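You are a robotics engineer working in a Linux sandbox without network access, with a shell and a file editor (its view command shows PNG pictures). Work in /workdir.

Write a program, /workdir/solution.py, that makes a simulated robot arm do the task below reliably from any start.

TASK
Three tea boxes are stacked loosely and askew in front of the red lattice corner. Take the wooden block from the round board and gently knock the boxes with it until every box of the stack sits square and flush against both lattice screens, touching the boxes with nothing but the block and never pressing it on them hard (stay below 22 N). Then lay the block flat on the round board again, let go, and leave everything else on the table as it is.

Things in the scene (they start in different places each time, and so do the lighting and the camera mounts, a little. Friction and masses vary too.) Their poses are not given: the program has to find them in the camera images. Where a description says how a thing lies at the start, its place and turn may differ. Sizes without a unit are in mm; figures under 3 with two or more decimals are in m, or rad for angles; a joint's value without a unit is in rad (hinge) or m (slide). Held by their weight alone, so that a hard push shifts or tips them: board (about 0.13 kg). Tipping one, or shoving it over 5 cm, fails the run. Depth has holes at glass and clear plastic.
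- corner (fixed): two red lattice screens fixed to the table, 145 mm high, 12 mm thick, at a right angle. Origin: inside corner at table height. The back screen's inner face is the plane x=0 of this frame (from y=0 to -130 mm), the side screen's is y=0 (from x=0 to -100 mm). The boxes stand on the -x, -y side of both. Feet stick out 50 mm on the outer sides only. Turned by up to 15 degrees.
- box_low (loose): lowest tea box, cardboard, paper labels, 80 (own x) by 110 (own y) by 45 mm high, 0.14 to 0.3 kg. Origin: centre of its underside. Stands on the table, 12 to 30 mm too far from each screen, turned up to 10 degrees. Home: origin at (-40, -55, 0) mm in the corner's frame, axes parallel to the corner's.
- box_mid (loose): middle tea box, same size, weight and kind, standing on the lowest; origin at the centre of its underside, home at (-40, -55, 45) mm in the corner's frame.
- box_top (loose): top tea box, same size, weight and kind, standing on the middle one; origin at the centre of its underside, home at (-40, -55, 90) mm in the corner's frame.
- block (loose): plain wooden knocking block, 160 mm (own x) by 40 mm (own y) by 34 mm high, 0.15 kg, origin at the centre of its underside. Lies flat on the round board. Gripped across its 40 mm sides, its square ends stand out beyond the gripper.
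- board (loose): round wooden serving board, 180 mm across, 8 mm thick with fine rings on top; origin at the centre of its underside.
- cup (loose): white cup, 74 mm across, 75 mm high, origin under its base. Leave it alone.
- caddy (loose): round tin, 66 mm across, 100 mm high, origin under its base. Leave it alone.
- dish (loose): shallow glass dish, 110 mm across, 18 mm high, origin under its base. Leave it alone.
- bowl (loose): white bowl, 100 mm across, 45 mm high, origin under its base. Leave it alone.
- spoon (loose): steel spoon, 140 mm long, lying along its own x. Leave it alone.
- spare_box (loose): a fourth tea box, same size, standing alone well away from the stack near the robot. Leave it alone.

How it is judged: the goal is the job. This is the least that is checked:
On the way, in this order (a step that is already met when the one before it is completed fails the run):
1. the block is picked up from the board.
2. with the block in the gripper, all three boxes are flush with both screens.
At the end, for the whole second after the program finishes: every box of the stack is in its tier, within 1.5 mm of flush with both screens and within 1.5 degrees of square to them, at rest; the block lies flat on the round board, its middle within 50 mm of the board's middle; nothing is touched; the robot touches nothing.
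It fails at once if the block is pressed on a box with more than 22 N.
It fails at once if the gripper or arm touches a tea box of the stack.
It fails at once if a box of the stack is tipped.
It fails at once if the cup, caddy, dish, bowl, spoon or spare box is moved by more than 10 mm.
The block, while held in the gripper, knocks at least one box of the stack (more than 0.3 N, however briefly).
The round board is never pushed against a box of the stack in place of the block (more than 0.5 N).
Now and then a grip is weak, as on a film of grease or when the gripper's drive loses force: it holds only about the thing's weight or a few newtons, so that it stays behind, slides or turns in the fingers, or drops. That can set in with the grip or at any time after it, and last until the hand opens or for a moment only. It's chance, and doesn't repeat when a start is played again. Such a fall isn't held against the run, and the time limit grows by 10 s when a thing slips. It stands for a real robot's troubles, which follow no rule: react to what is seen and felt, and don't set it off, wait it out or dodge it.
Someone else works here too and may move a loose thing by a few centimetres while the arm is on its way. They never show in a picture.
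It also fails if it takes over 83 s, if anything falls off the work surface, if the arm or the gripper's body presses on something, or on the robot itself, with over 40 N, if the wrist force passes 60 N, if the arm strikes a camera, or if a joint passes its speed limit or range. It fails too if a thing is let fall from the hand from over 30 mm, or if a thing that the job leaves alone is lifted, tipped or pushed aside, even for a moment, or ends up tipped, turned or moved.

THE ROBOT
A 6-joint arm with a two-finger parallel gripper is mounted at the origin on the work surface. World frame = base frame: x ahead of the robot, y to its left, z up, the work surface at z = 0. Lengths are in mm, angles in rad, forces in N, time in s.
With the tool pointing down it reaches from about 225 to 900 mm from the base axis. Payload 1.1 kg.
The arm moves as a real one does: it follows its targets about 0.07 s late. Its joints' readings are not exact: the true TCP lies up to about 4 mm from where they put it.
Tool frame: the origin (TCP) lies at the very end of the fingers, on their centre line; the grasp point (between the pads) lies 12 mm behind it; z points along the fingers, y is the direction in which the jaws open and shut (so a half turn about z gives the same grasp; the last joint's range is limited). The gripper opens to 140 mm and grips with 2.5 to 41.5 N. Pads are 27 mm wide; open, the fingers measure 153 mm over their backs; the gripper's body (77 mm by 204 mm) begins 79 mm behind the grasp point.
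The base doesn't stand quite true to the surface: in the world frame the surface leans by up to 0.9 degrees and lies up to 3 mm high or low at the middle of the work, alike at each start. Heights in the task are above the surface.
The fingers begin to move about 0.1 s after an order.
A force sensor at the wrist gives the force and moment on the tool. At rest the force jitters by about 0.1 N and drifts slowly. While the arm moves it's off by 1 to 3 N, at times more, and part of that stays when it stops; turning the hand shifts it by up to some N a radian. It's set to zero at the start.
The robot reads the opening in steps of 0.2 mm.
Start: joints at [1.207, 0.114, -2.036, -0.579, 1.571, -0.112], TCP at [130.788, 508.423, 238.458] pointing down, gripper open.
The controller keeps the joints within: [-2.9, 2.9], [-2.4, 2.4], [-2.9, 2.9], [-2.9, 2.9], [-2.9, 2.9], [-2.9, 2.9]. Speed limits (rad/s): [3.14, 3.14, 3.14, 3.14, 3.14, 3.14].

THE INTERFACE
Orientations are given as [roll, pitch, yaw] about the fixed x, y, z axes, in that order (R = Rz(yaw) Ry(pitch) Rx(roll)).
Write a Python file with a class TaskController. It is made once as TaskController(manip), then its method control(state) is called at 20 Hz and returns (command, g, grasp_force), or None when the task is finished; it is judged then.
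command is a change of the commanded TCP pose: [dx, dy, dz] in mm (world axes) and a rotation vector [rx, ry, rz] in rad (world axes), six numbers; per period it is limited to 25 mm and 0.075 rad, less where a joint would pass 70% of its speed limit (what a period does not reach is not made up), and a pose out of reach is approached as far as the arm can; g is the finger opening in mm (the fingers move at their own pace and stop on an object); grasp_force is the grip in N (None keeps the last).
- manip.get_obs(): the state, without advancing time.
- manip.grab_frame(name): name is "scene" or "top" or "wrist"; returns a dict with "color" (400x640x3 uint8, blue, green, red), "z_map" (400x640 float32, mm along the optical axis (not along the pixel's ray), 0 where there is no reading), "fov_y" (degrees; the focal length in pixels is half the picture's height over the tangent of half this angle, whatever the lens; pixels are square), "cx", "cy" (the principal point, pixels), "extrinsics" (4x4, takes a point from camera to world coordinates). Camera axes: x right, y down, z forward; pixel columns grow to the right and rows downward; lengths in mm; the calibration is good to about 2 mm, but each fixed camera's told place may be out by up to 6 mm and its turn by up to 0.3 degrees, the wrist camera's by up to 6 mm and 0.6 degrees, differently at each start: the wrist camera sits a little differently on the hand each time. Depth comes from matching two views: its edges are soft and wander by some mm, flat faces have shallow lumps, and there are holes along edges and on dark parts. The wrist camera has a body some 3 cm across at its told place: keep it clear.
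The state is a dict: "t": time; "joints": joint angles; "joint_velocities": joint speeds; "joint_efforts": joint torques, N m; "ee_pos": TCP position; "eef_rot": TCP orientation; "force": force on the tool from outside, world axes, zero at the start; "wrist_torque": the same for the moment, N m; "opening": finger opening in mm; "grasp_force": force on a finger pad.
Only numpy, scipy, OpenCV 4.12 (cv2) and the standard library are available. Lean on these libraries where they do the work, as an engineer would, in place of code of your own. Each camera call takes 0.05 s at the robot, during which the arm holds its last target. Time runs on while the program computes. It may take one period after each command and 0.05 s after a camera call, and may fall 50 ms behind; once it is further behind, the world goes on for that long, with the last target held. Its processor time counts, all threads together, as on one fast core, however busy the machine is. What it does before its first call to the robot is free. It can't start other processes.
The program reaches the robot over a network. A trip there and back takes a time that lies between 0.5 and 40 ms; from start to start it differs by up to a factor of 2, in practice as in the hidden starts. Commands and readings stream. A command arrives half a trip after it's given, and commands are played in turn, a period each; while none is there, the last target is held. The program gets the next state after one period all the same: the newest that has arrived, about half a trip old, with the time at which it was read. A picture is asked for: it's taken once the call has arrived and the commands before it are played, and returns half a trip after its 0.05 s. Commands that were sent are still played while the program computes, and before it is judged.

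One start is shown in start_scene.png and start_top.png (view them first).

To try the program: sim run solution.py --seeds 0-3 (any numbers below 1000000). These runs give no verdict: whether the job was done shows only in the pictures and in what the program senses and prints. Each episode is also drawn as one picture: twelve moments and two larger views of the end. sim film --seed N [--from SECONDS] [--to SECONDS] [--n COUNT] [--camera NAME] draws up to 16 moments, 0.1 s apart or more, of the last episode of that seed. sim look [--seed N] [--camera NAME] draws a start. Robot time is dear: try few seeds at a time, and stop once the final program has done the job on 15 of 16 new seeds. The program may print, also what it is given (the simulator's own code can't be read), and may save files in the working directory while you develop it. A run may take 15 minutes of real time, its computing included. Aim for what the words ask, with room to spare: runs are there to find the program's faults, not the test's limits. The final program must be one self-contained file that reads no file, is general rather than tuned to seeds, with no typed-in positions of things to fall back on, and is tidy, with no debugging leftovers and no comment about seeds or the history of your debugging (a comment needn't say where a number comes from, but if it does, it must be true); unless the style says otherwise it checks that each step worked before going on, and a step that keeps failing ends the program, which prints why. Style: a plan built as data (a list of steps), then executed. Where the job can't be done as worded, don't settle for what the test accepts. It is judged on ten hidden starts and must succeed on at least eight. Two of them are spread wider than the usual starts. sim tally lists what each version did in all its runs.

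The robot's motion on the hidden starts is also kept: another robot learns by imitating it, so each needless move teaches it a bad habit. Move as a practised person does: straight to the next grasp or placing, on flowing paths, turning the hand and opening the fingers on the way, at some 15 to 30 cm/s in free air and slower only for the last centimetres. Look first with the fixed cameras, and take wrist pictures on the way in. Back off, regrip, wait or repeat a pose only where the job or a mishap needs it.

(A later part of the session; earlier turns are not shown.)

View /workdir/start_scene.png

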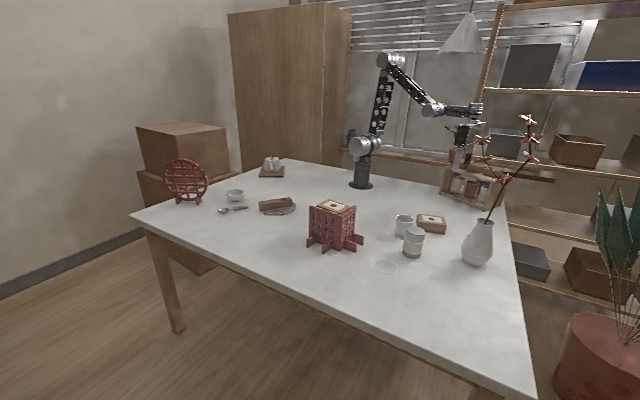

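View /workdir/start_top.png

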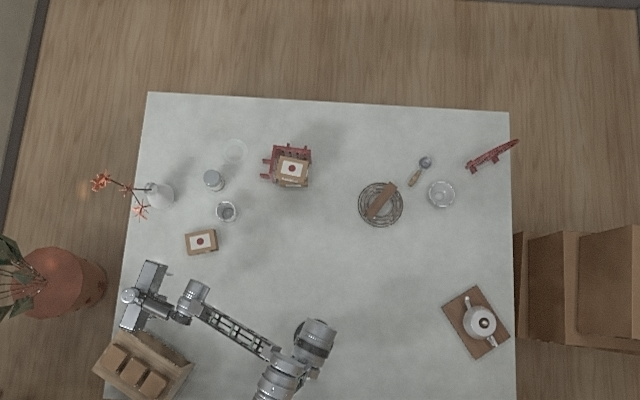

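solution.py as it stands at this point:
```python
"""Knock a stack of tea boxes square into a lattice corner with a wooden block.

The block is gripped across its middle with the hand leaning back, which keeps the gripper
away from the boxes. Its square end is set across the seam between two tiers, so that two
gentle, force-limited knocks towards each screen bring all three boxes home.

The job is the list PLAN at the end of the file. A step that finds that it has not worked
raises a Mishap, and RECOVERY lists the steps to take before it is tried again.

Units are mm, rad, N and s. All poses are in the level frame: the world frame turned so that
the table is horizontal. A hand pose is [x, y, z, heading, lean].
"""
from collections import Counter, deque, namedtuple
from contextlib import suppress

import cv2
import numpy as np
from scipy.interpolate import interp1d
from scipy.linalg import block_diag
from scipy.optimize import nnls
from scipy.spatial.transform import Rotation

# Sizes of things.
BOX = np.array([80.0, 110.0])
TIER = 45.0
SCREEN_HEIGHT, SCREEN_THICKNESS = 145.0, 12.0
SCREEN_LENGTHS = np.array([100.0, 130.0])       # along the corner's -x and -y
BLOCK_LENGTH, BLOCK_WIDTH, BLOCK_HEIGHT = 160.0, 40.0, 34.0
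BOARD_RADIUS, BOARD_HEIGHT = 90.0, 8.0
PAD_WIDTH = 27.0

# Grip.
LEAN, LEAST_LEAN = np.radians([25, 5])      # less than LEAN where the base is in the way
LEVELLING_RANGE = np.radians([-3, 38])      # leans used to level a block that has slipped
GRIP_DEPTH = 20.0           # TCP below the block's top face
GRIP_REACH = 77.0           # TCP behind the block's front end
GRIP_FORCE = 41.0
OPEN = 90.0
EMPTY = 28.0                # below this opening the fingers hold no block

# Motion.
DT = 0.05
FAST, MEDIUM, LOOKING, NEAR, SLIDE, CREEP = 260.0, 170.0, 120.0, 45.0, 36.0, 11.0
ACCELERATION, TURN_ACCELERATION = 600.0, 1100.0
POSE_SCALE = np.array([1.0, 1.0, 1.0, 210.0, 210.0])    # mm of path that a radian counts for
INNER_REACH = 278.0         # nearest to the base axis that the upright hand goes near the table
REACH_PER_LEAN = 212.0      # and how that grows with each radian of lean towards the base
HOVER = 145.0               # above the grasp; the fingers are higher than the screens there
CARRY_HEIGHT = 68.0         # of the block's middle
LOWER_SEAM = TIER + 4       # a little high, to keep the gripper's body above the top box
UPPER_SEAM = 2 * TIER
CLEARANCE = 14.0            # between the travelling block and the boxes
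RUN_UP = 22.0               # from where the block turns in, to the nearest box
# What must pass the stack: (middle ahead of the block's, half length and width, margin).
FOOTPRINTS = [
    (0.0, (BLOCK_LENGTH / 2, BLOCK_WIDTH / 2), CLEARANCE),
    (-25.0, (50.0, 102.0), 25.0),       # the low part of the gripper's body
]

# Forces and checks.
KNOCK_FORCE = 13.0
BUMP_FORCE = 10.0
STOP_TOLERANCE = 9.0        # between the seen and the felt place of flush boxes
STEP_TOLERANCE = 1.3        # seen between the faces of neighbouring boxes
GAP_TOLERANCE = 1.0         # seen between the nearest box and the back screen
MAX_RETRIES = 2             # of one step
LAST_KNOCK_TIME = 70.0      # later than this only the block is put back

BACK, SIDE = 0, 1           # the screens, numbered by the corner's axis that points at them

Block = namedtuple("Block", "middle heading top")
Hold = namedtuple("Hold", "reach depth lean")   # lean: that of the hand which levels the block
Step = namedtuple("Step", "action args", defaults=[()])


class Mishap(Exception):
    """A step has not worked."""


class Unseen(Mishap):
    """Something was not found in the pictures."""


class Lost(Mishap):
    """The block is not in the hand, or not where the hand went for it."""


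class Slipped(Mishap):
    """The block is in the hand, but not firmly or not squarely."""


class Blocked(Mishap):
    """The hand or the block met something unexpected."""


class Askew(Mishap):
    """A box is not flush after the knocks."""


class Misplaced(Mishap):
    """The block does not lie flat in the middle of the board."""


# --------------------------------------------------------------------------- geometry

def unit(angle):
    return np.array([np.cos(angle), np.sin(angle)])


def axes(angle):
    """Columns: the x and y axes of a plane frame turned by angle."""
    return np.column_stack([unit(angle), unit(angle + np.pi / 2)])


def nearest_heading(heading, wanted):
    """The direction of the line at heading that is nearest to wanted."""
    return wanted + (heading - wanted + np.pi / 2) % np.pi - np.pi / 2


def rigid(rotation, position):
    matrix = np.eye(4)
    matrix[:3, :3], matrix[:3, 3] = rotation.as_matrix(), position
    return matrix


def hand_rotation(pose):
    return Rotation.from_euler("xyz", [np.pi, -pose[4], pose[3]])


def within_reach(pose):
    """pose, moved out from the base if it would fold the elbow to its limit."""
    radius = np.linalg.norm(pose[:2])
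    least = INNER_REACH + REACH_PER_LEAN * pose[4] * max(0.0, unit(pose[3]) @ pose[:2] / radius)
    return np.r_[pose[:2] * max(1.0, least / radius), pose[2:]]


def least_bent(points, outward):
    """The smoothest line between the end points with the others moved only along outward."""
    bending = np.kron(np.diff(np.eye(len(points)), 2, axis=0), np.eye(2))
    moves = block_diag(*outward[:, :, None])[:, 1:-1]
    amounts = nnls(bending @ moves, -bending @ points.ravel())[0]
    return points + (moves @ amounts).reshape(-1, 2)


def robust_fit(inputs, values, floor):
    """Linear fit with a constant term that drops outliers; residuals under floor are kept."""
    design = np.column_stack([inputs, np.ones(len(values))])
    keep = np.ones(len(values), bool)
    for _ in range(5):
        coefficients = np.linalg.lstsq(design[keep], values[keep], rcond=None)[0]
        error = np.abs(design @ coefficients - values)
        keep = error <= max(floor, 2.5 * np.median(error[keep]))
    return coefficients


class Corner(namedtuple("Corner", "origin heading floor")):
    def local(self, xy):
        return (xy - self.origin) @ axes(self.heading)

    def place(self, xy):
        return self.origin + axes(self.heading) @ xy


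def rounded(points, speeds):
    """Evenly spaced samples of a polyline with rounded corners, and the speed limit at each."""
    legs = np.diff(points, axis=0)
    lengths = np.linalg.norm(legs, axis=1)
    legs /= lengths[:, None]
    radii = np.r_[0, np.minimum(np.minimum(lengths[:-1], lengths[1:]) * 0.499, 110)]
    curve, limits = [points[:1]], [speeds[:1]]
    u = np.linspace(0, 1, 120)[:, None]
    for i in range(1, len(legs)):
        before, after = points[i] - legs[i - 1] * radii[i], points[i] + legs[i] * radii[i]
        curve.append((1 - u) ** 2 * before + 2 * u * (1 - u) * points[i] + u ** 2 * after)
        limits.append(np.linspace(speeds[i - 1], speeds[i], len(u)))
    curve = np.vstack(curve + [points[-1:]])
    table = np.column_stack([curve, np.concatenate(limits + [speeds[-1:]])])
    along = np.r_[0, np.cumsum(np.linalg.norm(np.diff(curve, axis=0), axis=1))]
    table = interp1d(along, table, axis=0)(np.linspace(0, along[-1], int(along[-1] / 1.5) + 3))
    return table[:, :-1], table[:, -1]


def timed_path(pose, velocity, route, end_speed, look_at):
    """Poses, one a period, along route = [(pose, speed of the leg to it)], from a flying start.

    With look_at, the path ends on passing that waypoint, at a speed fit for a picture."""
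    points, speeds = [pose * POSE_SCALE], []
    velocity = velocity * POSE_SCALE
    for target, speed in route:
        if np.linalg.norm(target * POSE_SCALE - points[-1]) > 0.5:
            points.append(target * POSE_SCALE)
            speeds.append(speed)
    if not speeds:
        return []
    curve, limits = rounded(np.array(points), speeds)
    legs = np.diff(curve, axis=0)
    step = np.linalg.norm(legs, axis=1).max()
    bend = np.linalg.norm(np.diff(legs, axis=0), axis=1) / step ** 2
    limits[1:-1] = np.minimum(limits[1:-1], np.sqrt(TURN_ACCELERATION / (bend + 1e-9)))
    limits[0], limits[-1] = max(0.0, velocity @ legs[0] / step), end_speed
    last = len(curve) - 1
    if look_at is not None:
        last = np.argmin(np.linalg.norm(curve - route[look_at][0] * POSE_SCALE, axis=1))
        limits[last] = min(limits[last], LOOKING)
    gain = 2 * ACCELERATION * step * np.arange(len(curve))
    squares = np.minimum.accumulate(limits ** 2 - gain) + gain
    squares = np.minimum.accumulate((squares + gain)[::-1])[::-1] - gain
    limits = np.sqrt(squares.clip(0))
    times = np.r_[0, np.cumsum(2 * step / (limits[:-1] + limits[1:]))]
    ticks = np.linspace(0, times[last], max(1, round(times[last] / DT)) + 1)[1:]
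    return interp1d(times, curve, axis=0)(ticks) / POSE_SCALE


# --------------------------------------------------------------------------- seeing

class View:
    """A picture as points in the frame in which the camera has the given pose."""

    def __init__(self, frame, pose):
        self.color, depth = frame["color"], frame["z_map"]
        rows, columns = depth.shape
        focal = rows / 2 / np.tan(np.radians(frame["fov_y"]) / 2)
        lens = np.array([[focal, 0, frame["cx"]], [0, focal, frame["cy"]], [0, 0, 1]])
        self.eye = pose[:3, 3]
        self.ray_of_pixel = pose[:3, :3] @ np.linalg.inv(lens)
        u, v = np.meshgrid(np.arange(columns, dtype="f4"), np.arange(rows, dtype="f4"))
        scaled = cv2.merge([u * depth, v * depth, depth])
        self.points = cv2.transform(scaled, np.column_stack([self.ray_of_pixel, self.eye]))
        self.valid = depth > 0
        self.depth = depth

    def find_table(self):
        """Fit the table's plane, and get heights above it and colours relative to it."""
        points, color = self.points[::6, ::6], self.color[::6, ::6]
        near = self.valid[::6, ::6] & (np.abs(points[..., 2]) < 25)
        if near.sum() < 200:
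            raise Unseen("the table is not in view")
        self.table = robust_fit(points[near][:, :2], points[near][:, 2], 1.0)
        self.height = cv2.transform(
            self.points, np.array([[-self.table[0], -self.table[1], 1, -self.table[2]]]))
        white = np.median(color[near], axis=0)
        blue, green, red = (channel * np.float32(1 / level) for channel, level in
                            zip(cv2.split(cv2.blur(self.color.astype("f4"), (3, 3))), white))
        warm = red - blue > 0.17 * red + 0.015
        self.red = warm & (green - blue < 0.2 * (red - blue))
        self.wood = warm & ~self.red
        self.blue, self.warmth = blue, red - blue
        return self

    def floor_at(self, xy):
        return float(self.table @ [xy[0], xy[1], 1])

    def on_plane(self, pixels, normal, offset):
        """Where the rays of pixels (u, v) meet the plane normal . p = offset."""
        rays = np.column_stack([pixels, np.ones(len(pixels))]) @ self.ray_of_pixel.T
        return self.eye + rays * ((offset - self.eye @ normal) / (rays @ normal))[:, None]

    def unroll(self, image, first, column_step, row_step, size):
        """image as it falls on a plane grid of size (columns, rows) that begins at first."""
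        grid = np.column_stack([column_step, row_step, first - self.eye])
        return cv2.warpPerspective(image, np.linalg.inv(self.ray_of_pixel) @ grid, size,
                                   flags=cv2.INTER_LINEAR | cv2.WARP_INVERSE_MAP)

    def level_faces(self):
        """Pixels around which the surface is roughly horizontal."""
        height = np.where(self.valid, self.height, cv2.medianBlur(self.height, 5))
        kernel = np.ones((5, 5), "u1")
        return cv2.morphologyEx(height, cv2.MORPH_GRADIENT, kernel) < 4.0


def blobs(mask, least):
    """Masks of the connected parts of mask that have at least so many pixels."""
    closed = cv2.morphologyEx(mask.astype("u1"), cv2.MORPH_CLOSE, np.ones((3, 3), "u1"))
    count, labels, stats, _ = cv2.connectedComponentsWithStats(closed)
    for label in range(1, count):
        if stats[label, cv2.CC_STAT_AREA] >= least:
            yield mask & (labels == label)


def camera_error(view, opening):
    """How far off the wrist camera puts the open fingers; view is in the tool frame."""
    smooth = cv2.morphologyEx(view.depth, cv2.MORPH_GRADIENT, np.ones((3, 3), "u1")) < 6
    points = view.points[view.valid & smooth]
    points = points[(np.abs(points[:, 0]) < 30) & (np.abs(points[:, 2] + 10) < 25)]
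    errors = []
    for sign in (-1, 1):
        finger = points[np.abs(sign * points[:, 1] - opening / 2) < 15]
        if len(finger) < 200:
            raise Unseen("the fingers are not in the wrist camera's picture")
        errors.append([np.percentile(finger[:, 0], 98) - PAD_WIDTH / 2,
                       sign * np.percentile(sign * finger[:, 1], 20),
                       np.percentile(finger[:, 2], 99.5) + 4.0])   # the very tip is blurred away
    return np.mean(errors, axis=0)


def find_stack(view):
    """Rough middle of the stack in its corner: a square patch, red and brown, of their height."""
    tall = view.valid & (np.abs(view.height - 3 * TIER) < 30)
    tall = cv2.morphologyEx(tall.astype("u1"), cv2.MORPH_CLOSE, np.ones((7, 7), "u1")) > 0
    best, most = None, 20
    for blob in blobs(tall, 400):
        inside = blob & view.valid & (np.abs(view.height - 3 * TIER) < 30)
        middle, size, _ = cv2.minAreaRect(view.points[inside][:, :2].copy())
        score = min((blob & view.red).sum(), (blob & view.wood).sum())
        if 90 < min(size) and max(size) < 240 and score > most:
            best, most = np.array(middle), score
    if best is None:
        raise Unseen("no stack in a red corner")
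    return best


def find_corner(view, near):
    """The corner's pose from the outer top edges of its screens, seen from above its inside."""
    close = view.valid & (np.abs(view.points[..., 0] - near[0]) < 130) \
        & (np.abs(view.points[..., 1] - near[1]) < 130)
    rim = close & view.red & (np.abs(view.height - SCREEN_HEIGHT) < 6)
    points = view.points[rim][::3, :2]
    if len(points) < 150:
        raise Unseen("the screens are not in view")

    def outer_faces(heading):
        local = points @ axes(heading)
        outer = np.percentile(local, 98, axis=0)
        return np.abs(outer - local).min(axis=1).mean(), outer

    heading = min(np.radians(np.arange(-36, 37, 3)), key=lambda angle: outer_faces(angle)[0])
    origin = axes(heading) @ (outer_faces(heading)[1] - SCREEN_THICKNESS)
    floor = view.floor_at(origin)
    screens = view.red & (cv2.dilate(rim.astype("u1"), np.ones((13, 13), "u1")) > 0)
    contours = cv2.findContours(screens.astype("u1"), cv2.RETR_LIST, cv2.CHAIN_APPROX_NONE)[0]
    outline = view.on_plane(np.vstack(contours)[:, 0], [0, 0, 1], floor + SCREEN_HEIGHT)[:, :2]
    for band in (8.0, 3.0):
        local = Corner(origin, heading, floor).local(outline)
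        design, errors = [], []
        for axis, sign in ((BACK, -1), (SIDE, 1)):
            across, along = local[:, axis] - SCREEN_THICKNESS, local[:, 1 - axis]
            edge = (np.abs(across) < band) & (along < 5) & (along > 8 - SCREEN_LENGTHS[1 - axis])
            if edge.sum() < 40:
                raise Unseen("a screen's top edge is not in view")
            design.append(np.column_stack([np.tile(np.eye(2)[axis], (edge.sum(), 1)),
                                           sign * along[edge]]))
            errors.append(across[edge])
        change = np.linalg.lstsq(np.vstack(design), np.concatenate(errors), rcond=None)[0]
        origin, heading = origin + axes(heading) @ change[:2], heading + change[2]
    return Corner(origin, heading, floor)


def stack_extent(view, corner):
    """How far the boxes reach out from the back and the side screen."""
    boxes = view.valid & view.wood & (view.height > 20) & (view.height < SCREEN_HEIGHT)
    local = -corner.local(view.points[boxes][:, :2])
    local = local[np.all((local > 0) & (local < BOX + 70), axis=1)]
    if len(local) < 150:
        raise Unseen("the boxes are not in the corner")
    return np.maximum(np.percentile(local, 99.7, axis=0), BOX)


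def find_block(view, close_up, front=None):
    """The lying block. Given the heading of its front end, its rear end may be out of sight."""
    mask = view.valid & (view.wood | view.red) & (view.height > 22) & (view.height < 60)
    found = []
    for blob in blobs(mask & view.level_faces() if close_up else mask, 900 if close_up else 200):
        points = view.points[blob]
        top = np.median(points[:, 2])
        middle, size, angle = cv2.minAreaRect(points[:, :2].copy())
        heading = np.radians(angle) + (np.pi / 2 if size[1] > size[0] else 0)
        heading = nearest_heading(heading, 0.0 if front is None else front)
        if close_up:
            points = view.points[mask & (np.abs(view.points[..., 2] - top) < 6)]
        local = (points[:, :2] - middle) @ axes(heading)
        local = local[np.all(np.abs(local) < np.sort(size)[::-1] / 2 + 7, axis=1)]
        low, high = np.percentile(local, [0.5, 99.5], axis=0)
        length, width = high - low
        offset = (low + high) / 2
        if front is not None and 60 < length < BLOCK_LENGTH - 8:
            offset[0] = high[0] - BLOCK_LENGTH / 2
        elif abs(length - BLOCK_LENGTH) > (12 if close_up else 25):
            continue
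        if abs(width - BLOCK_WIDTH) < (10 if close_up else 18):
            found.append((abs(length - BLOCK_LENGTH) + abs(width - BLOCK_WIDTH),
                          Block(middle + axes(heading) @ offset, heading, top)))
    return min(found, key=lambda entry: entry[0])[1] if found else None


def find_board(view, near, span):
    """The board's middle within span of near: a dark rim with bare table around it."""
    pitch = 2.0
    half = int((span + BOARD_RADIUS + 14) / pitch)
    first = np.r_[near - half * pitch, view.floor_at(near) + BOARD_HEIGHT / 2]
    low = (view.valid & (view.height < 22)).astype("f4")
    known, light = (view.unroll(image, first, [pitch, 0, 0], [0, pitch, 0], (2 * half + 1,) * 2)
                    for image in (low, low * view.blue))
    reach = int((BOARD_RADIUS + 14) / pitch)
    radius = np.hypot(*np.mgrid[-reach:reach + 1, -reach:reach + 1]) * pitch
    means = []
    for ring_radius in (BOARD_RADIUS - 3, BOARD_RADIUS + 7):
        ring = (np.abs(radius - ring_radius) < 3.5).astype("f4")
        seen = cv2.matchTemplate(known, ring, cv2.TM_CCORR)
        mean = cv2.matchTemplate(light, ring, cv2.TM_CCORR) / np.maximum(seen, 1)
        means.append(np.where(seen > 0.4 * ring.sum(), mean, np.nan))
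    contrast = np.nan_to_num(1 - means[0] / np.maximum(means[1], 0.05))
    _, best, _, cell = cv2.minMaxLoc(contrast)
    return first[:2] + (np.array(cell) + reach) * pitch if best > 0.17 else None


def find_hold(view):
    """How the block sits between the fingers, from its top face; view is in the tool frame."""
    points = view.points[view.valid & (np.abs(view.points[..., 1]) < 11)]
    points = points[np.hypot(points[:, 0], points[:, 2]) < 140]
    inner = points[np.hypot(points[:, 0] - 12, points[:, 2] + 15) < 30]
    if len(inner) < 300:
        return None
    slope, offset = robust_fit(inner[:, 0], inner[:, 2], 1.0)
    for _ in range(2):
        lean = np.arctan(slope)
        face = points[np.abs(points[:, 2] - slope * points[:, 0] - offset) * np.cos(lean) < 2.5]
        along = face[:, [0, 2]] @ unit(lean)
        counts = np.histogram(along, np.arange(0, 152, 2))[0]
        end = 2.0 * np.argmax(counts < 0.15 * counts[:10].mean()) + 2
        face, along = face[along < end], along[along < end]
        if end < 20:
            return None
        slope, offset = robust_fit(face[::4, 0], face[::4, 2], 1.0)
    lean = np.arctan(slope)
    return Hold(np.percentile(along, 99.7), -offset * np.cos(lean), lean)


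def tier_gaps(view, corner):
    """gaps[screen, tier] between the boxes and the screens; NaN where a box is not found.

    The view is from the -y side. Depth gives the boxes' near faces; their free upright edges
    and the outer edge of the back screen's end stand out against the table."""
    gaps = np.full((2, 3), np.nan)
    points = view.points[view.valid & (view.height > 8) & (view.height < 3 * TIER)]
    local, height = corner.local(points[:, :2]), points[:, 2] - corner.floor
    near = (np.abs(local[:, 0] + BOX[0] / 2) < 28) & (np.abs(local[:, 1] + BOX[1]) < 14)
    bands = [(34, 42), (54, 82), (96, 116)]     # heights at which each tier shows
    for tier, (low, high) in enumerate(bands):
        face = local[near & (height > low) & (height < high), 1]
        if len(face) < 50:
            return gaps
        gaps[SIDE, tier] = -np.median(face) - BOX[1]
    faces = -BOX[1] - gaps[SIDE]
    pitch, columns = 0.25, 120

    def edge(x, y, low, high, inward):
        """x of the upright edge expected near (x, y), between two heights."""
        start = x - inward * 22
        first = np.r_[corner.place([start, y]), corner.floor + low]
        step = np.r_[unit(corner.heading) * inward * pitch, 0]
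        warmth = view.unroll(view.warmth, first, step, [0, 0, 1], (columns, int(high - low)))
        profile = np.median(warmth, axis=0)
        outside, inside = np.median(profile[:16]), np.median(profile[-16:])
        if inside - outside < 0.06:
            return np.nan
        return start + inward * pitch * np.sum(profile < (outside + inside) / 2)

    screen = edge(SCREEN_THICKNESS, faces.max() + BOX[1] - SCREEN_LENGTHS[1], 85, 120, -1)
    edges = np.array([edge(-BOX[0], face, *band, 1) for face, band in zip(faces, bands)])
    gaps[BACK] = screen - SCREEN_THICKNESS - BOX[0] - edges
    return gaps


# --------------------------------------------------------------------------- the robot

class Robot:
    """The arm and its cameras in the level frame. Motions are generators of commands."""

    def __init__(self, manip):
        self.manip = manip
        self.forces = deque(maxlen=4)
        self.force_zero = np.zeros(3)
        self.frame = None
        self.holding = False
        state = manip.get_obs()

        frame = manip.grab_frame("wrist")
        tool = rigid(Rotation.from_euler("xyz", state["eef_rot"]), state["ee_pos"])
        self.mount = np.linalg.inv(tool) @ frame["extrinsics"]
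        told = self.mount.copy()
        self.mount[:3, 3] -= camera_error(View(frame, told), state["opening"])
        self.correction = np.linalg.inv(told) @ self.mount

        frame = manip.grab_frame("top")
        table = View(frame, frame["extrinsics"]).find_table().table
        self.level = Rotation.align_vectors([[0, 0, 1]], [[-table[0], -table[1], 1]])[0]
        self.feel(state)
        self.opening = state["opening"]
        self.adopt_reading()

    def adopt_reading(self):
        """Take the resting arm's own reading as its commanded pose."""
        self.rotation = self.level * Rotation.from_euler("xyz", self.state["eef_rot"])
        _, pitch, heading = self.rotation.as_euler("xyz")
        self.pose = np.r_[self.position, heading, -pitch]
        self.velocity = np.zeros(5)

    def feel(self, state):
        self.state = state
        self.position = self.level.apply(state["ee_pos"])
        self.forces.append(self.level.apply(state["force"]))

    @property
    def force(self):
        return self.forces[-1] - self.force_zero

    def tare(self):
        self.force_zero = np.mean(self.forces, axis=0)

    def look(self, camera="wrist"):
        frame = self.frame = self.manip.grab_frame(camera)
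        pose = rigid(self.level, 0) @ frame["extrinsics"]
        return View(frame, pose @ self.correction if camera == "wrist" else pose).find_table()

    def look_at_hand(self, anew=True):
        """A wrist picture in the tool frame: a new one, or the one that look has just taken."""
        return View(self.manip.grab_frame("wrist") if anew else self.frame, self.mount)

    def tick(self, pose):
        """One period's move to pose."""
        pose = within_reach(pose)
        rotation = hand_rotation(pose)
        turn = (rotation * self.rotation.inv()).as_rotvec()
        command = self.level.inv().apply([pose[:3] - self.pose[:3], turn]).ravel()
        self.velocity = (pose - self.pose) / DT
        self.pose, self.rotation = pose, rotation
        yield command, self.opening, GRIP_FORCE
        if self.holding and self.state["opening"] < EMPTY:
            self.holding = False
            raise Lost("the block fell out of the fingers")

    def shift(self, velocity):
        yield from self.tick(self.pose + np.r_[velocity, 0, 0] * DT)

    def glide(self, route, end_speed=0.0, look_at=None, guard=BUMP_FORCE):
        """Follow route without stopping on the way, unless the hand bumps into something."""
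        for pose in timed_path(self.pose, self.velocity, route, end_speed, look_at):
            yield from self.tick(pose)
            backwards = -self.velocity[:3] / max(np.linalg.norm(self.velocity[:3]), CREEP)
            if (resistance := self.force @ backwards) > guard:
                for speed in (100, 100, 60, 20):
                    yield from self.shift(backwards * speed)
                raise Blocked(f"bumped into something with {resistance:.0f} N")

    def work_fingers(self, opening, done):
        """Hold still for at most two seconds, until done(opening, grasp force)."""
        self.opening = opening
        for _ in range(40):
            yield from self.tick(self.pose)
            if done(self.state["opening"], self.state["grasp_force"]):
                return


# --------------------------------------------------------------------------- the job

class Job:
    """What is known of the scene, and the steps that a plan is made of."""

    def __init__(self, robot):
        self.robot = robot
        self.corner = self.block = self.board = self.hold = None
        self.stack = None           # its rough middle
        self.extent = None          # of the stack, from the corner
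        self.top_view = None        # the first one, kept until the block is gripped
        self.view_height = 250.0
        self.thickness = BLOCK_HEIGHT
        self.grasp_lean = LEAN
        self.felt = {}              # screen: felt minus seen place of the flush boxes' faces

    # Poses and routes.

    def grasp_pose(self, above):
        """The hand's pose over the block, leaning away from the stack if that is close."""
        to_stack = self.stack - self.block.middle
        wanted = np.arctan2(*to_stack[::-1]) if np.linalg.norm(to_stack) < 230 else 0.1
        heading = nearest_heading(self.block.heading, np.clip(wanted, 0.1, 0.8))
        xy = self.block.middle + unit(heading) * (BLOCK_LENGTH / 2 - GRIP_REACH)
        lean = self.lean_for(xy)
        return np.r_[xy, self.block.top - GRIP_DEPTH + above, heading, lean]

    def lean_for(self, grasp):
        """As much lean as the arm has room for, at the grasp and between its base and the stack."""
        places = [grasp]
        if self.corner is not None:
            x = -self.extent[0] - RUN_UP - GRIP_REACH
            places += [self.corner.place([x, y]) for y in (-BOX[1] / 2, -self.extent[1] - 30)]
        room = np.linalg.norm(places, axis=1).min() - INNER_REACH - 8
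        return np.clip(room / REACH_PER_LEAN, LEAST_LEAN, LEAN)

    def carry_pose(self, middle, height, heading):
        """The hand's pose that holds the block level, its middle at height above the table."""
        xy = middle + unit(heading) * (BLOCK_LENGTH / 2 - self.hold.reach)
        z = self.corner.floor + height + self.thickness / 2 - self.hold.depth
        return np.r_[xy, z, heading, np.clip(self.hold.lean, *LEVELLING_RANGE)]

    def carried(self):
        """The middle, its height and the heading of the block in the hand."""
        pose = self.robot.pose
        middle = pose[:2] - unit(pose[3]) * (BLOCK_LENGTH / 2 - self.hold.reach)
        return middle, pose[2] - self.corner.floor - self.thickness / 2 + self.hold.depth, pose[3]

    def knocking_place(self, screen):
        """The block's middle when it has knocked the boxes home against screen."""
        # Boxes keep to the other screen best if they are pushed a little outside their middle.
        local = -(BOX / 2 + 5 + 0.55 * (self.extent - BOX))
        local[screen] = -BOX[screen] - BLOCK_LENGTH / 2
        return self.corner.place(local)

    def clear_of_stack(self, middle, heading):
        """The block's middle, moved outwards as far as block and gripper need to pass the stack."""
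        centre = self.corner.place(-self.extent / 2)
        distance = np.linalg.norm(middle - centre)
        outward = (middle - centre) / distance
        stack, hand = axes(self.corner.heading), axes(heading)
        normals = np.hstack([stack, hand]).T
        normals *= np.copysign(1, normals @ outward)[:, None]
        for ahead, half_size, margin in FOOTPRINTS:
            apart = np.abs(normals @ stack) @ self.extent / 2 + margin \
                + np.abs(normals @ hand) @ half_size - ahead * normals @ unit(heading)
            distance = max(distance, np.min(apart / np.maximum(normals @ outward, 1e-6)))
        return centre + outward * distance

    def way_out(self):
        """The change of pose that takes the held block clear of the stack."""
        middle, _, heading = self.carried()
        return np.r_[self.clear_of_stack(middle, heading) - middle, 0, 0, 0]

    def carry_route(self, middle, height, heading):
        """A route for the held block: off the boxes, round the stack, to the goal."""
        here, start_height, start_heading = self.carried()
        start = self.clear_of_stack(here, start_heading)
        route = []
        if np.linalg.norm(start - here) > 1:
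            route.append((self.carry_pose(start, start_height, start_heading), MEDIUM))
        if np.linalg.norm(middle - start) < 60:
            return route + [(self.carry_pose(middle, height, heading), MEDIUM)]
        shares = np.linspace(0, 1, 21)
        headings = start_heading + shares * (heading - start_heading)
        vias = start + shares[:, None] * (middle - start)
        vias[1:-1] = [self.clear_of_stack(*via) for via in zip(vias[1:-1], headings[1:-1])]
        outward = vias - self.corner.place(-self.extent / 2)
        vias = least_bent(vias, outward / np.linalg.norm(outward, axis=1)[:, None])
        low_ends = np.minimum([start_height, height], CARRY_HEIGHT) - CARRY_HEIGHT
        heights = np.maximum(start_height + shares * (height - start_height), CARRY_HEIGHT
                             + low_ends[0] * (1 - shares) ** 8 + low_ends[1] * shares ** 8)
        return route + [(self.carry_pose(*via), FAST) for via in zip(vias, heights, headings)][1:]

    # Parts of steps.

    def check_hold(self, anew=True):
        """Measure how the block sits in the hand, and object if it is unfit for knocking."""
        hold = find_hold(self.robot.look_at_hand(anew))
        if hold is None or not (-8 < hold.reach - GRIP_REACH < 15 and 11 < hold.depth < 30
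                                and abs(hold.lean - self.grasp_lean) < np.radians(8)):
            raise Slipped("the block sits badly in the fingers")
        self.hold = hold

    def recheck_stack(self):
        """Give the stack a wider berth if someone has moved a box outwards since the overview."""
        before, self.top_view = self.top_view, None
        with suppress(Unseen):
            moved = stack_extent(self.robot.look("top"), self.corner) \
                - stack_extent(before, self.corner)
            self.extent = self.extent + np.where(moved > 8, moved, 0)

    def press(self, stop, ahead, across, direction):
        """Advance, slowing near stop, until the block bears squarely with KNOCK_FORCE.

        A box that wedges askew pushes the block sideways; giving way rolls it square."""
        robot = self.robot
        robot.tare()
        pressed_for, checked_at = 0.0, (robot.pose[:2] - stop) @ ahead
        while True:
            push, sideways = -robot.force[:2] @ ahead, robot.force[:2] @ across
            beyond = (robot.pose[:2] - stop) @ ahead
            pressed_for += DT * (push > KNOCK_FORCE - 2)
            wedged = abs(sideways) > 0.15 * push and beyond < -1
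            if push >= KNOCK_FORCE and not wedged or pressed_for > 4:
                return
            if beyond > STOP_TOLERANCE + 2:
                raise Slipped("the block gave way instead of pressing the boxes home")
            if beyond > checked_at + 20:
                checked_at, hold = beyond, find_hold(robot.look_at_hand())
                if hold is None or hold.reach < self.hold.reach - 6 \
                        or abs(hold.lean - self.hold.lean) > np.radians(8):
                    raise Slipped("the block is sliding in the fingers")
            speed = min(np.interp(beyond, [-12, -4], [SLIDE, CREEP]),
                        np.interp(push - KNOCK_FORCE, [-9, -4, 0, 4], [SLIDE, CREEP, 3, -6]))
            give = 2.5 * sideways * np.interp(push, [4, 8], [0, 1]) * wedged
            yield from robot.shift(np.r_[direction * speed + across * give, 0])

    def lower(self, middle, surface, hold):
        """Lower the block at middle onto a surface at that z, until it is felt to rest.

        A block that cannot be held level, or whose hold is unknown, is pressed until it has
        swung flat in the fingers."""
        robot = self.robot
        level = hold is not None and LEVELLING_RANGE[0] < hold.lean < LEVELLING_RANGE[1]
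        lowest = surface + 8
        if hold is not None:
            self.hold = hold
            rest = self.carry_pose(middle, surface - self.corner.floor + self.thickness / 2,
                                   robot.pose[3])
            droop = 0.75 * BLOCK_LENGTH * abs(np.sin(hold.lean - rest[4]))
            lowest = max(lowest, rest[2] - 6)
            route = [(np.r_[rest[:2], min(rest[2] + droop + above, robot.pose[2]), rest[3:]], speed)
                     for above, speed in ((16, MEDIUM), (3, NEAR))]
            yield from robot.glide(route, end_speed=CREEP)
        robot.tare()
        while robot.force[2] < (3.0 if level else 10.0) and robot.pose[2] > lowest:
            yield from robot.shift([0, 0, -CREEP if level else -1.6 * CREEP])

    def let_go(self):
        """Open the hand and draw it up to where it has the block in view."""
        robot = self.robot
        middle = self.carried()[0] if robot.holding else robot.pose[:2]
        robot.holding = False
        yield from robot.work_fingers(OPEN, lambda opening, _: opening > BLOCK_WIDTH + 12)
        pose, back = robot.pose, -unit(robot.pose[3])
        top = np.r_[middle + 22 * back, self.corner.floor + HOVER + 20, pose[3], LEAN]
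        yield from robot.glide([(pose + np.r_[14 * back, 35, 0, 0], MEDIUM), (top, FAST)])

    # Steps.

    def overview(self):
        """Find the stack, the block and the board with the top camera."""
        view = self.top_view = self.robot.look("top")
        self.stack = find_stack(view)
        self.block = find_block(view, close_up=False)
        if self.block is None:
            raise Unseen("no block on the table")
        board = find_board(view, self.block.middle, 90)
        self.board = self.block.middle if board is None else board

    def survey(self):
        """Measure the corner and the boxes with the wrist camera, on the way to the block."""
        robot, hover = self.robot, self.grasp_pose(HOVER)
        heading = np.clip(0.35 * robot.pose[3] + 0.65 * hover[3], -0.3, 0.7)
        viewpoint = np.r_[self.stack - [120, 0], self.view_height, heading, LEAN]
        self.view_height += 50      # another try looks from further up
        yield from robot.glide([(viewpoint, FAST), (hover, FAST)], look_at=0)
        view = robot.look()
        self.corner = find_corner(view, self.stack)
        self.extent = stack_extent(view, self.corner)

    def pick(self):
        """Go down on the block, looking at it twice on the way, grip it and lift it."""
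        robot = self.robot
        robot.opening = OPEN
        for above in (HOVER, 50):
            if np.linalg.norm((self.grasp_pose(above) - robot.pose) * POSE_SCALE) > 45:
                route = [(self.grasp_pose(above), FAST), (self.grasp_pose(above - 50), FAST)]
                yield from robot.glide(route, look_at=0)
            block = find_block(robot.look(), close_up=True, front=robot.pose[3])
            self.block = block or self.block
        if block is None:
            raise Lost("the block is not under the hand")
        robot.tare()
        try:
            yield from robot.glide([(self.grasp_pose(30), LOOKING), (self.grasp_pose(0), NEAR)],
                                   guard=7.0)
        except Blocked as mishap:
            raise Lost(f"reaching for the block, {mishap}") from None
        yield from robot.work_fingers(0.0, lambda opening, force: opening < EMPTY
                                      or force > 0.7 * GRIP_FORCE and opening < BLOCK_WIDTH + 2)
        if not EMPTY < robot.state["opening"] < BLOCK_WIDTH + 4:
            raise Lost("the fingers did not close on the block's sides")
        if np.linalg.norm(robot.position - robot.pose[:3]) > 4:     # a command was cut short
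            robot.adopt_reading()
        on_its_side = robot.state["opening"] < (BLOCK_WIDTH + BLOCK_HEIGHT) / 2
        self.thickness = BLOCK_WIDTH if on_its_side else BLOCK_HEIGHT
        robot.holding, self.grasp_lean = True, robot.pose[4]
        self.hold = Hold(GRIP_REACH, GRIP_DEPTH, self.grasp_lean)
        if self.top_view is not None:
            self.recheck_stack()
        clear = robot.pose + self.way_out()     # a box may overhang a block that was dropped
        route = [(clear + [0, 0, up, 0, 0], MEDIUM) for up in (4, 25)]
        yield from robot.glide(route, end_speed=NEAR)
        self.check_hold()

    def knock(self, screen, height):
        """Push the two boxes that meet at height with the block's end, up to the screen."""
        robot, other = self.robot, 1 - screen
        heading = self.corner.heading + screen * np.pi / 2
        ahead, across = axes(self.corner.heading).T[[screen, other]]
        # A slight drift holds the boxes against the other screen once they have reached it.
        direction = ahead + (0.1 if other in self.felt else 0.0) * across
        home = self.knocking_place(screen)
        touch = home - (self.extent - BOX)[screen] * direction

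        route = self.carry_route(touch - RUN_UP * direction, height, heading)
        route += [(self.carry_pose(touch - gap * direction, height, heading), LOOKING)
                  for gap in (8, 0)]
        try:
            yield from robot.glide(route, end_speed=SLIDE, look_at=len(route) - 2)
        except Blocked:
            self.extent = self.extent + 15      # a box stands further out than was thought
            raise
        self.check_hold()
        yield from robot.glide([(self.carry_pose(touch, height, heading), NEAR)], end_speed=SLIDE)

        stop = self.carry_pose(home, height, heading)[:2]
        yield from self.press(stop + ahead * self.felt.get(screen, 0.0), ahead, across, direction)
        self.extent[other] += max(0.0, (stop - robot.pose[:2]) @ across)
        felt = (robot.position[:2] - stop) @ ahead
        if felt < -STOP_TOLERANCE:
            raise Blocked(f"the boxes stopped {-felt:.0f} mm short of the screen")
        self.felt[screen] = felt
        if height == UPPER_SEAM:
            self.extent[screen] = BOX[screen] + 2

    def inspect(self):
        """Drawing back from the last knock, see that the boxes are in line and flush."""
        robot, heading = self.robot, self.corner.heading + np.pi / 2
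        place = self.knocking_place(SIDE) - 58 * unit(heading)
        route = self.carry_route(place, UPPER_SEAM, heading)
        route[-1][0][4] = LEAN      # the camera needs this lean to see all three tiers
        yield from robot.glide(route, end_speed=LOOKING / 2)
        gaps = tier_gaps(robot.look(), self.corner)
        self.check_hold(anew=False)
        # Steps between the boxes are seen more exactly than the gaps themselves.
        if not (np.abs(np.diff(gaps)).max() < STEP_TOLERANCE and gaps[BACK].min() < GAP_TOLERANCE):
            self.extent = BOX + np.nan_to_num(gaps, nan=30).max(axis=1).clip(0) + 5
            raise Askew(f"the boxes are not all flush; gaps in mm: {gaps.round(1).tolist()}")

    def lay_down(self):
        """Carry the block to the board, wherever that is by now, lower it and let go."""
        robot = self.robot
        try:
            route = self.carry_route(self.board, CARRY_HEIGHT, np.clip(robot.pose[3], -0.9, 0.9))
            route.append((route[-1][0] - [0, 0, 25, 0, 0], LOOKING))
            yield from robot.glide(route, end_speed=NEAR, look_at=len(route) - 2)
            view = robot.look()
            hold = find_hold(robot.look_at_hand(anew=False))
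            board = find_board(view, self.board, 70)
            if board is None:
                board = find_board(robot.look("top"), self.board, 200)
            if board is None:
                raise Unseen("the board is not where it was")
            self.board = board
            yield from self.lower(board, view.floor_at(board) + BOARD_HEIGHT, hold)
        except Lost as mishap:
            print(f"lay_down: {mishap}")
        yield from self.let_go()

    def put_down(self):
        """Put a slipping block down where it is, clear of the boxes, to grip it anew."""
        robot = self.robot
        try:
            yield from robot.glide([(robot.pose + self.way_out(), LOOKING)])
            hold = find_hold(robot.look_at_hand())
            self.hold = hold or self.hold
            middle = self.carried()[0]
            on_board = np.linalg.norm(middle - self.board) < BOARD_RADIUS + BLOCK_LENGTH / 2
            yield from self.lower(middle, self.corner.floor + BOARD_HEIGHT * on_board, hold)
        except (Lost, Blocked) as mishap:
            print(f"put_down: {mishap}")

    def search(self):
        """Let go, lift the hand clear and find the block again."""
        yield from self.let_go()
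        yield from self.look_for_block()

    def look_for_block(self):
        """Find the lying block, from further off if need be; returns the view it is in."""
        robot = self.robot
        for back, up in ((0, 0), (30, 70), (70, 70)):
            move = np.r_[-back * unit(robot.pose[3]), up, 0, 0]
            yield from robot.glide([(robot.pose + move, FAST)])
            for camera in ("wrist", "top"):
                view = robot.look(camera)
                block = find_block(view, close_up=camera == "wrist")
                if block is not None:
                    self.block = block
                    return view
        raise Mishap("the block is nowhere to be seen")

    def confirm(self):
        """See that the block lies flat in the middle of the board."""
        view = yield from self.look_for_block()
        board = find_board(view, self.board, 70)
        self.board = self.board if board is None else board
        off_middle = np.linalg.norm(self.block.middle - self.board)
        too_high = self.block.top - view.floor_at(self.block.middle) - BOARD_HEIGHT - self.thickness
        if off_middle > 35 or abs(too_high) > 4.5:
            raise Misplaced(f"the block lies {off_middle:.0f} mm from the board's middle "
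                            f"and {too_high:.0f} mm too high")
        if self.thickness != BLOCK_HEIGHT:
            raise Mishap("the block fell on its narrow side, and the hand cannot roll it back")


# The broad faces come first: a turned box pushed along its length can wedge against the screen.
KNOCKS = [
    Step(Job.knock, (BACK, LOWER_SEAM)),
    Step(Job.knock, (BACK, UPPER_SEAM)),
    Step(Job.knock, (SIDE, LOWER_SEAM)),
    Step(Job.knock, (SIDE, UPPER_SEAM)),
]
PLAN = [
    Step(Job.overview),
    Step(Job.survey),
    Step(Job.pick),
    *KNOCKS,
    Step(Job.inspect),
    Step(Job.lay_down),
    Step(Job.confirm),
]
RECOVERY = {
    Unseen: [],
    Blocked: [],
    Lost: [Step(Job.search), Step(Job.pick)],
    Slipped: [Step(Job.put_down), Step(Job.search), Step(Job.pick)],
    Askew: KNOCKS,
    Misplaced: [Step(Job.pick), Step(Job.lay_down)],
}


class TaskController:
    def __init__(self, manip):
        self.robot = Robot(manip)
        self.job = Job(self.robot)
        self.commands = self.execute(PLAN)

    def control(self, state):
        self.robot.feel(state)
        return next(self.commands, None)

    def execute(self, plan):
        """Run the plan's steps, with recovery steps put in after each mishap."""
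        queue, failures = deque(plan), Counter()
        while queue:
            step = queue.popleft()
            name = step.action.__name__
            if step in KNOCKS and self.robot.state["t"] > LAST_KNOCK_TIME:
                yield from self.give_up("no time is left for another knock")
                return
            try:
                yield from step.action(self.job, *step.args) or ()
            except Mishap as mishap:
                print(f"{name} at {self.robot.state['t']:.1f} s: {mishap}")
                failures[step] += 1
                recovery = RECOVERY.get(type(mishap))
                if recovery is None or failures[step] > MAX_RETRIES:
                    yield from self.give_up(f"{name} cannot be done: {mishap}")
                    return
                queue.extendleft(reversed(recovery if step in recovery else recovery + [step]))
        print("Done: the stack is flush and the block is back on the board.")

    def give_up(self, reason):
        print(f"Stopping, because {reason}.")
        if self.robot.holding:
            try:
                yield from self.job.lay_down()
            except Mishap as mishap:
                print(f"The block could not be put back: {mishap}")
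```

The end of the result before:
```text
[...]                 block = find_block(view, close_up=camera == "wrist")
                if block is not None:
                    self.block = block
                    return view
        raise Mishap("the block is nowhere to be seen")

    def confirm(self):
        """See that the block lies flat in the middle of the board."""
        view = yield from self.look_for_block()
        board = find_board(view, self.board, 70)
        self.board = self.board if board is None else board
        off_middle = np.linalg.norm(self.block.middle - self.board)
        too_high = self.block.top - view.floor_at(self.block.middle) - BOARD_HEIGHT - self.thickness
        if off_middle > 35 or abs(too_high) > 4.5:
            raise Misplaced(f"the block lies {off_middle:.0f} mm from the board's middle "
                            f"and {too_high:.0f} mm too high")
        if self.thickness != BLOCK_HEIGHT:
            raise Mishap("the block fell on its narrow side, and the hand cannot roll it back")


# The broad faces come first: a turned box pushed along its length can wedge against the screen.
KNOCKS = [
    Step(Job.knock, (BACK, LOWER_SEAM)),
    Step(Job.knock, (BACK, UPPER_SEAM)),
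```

```bash
cd /workdir; sed -i 's/or force > 0.7 \* GRIP_FORCE and opening/or force > 2.0 and opening/' solution.py; sim run solution.py --seeds 100-107
```

```text
seed 100: ran (22.97 s)
  peaks (forces smoothed over 0.04 s; joint_speed as a share of its limit): {'wrist_N': 14.44, 'joint_speed': 0.47}
  printed:
    Done: the stack is flush and the block is back on the board.
seed 101: ran (26.13 s)
  peaks (forces smoothed over 0.04 s; joint_speed as a share of its limit): {'wrist_N': 14.32, 'joint_speed': 0.49}
  printed:
    Done: the stack is flush and the block is back on the board.
seed 102: ran (25.23 s)
  peaks (forces smoothed over 0.04 s; joint_speed as a share of its limit): {'wrist_N': 14.53, 'joint_speed': 0.46}
  printed:
    Done: the stack is flush and the block is back on the board.
seed 103: ran (26.09 s)
  peaks (forces smoothed over 0.04 s; joint_speed as a share of its limit): {'wrist_N': 16.72, 'joint_speed': 0.49}
  printed:
    Done: the stack is flush and the block is back on the board.
seed 104: ran (25.08 s)
  peaks (forces smoothed over 0.04 s; joint_speed as a share of its limit): {'wrist_N': 14.35, 'joint_speed': 0.47}
  printed:
    Done: the stack is flush and the block is back on the board.
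seed 105: ran (25.88 s)
  peaks (forces smoothed over 0.04 s; joint_speed as a share of its limit): {'wrist_N': 14.19, 'joint_speed': 0.46}
  printed:
    Done: the stack is flush and the block is back on the board.
seed 106: ran (24.37 s)
  peaks (forces smoothed over 0.04 s; joint_speed as a share of its limit): {'wrist_N': 13.57, 'joint_speed': 0.46}
  printed:
    Done: the stack is flush and the block is back on the board.
seed 107: ran (26.14 s)
  peaks (forces smoothed over 0.04 s; joint_speed as a share of its limit): {'wrist_N': 13.58, 'joint_speed': 0.45}
  printed:
    Done: the stack is flush and the block is back on the board.
seed 100 drawn, picture: /workdir/pics/film_41_100.png
seed 101 drawn, picture: /workdir/pics/film_41_101.png
seed 102 drawn, picture: /workdir/pics/film_41_102.png
seed 103 drawn, picture: /workdir/pics/film_41_103.png
seed 104 drawn, picture: /workdir/pics/film_41_104.png
seed 105 drawn, picture: /workdir/pics/film_41_105.png
seed 106 drawn, picture: /workdir/pics/film_41_106.png
seed 107 drawn, picture: /workdir/pics/film_41_107.png
8 run
```

```bash
cd /workdir; sim run solution.py --seeds 108-115 | grep -v drawn; python3 - <<'E'
import cv2,glob,numpy as np
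x=[]
for s in range(100,116):
    im=cv2.imread(sorted(glob.glob(f'pics/film_*_{s}.png'))[-1]);x.append(cv2.resize(im[790:1020,730:1130],None,fx=1.2,fy=1.2,interpolation=cv2.INTER_CUBIC))
cv2.imwrite('a.png',np.vstack([np.hstack(x[i:i+4]) for i in range(0,16,4)]))
E
```

View /workdir/a.png

```text
seed 108: ran (26.22 s)
  peaks (forces smoothed over 0.04 s; joint_speed as a share of its limit): {'wrist_N': 14.96, 'joint_speed': 0.47}
  printed:
    Done: the stack is flush and the block is back on the board.
seed 109: ran (25.54 s)
  peaks (forces smoothed over 0.04 s; joint_speed as a share of its limit): {'wrist_N': 14.15, 'joint_speed': 0.51}
  printed:
    Done: the stack is flush and the block is back on the board.
seed 110: ran (25.15 s)
  peaks (forces smoothed over 0.04 s; joint_speed as a share of its limit): {'wrist_N': 14.67, 'joint_speed': 0.48}
  printed:
    Done: the stack is flush and the block is back on the board.
seed 111: ran (25.64 s)
  peaks (forces smoothed over 0.04 s; joint_speed as a share of its limit): {'wrist_N': 14.92, 'joint_speed': 0.47}
  printed:
    Done: the stack is flush and the block is back on the board.
seed 112: ran (24.55 s)
  peaks (forces smoothed over 0.04 s; joint_speed as a share of its limit): {'wrist_N': 14.45, 'joint_speed': 0.48}
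  printed:
    Done: the stack is flush and the block is back on the board.
seed 113: ran (24.75 s)
  peaks (forces smoothed over 0.04 s; joint_speed as a share of its limit): {'wrist_N': 14.34, 'joint_speed': 0.49}
  printed:
    Done: the stack is flush and the block is back on the board.
seed 114: ran (26.37 s)
  peaks (forces smoothed over 0.04 s; joint_speed as a share of its limit): {'wrist_N': 13.74, 'joint_speed': 0.47}
  printed:
    Done: the stack is flush and the block is back on the board.
seed 115: ran (24.69 s)
  peaks (forces smoothed over 0.04 s; joint_speed as a share of its limit): {'wrist_N': 14.1, 'joint_speed': 0.45}
  printed:
    Done: the stack is flush and the block is back on the board.
8 run
```

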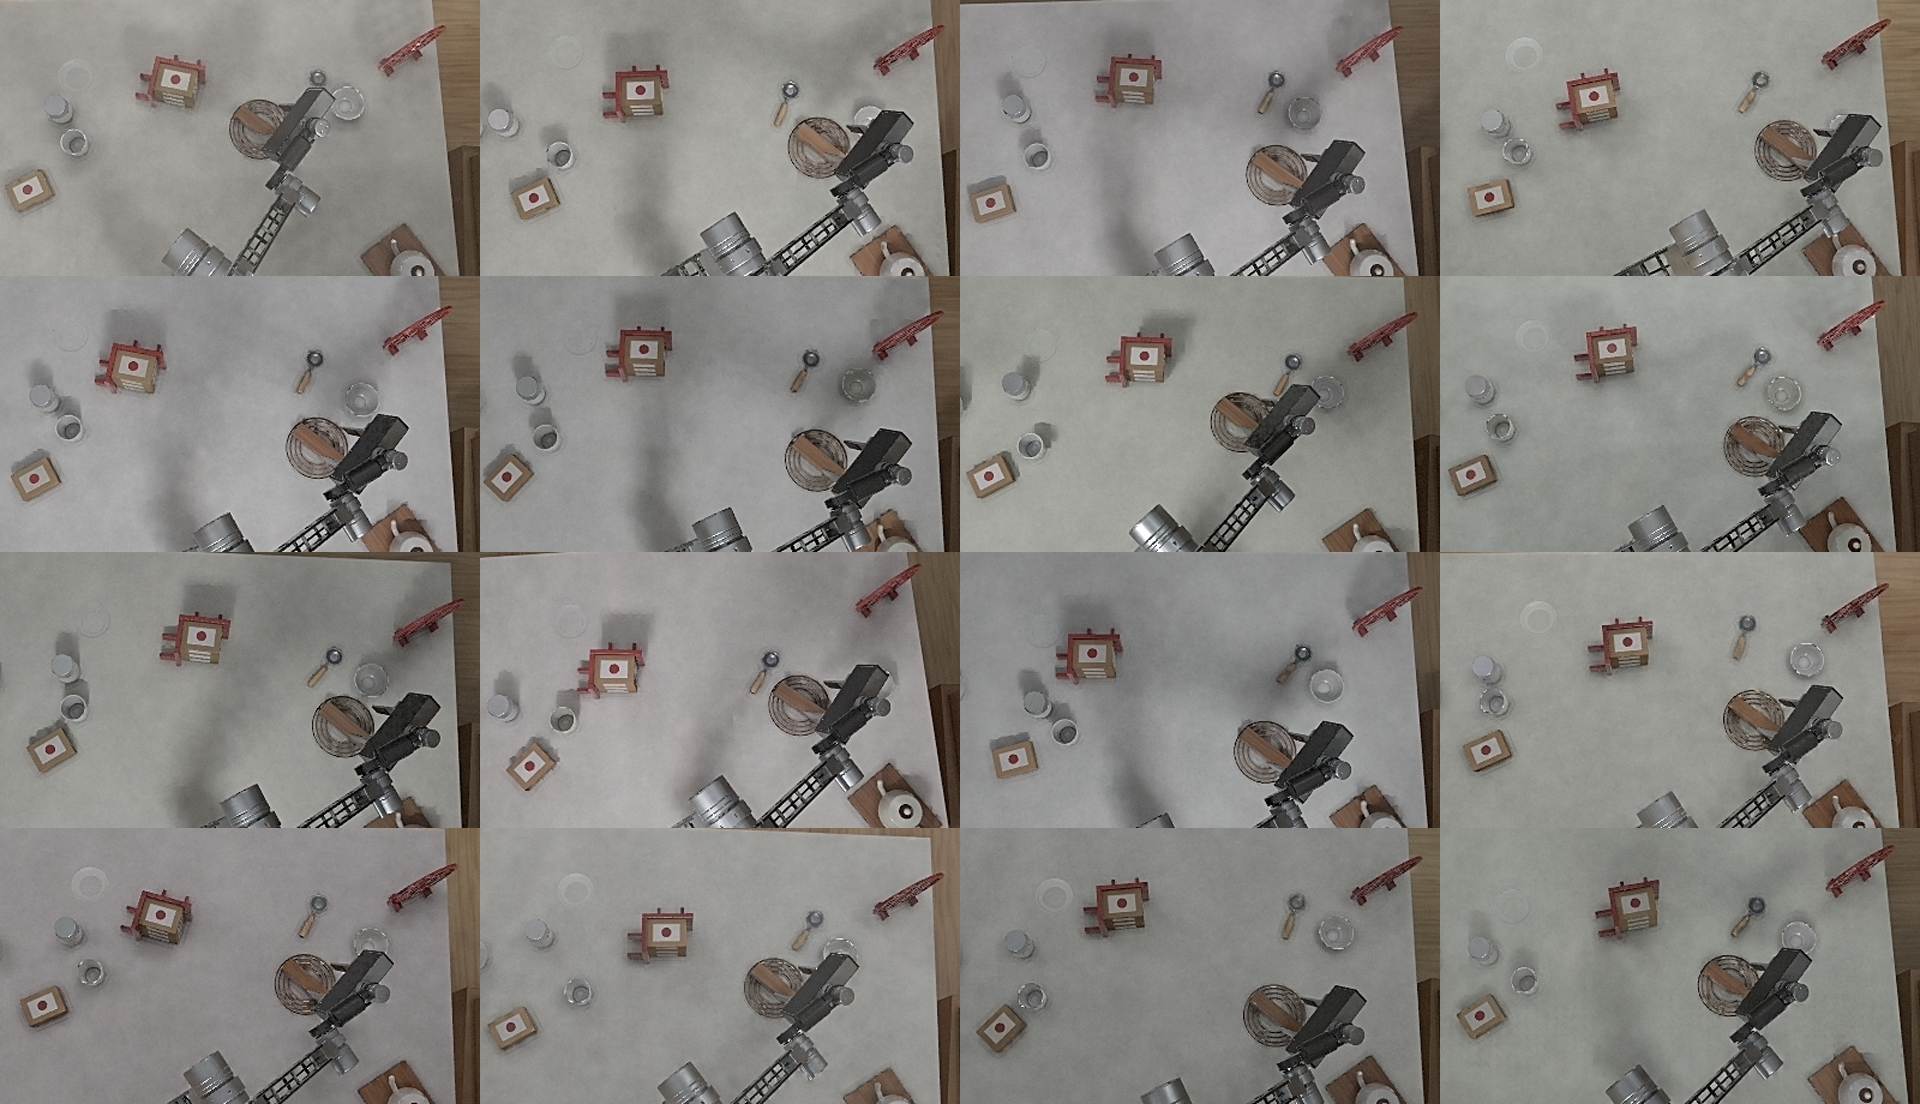

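```bash
cd /workdir; sim tally | tail -8; rm -rf d old __pycache__ a.png b.png c.png; mkdir -p /tmp/devtools; mv $(ls *.py | grep -v '^solution.py$') /tmp/devtools; ls; grep -nEi 'seed|debug|pickle|open\(' solution.py
```

```text
version 11, dev.py: 1 runs, on seeds 16; peak wrist force 15 N, highest fall 0 mm, largest shift of a thing to be left alone 0 mm
version 12, dev.py: 1 runs, on seeds 17; peak wrist force 14 N, highest fall 43 mm, largest shift of a thing to be left alone 0 mm
version 13, dev.py: 1 runs, on seeds 18; peak wrist force 22 N, highest fall 0 mm, largest shift of a thing to be left alone 0 mm
version 14, dev.py: 1 runs, on seeds 19; peak wrist force 22 N, highest fall 0 mm, largest shift of a thing to be left alone 0 mm
version 15, dev.py: 1 runs, on seeds 18; peak wrist force 15 N, highest fall 0 mm, largest shift of a thing to be left alone 0 mm
version 16, dev.py: 1 runs, on seeds 19; peak wrist force 14 N, highest fall 0 mm, largest shift of a thing to be left alone 0 mm
version 17, dev.py: 1 runs, on seeds 20; peak wrist force 14 N, highest fall 0 mm, largest shift of a thing to be left alone 0 mm
version 18, solution.py as it stands: 16 runs, on seeds 100-115; peak wrist force 17 N, highest fall 0 mm, largest shift of a thing to be left alone 0 mm
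pics
solution.py
start_scene.png
start_top.png
```

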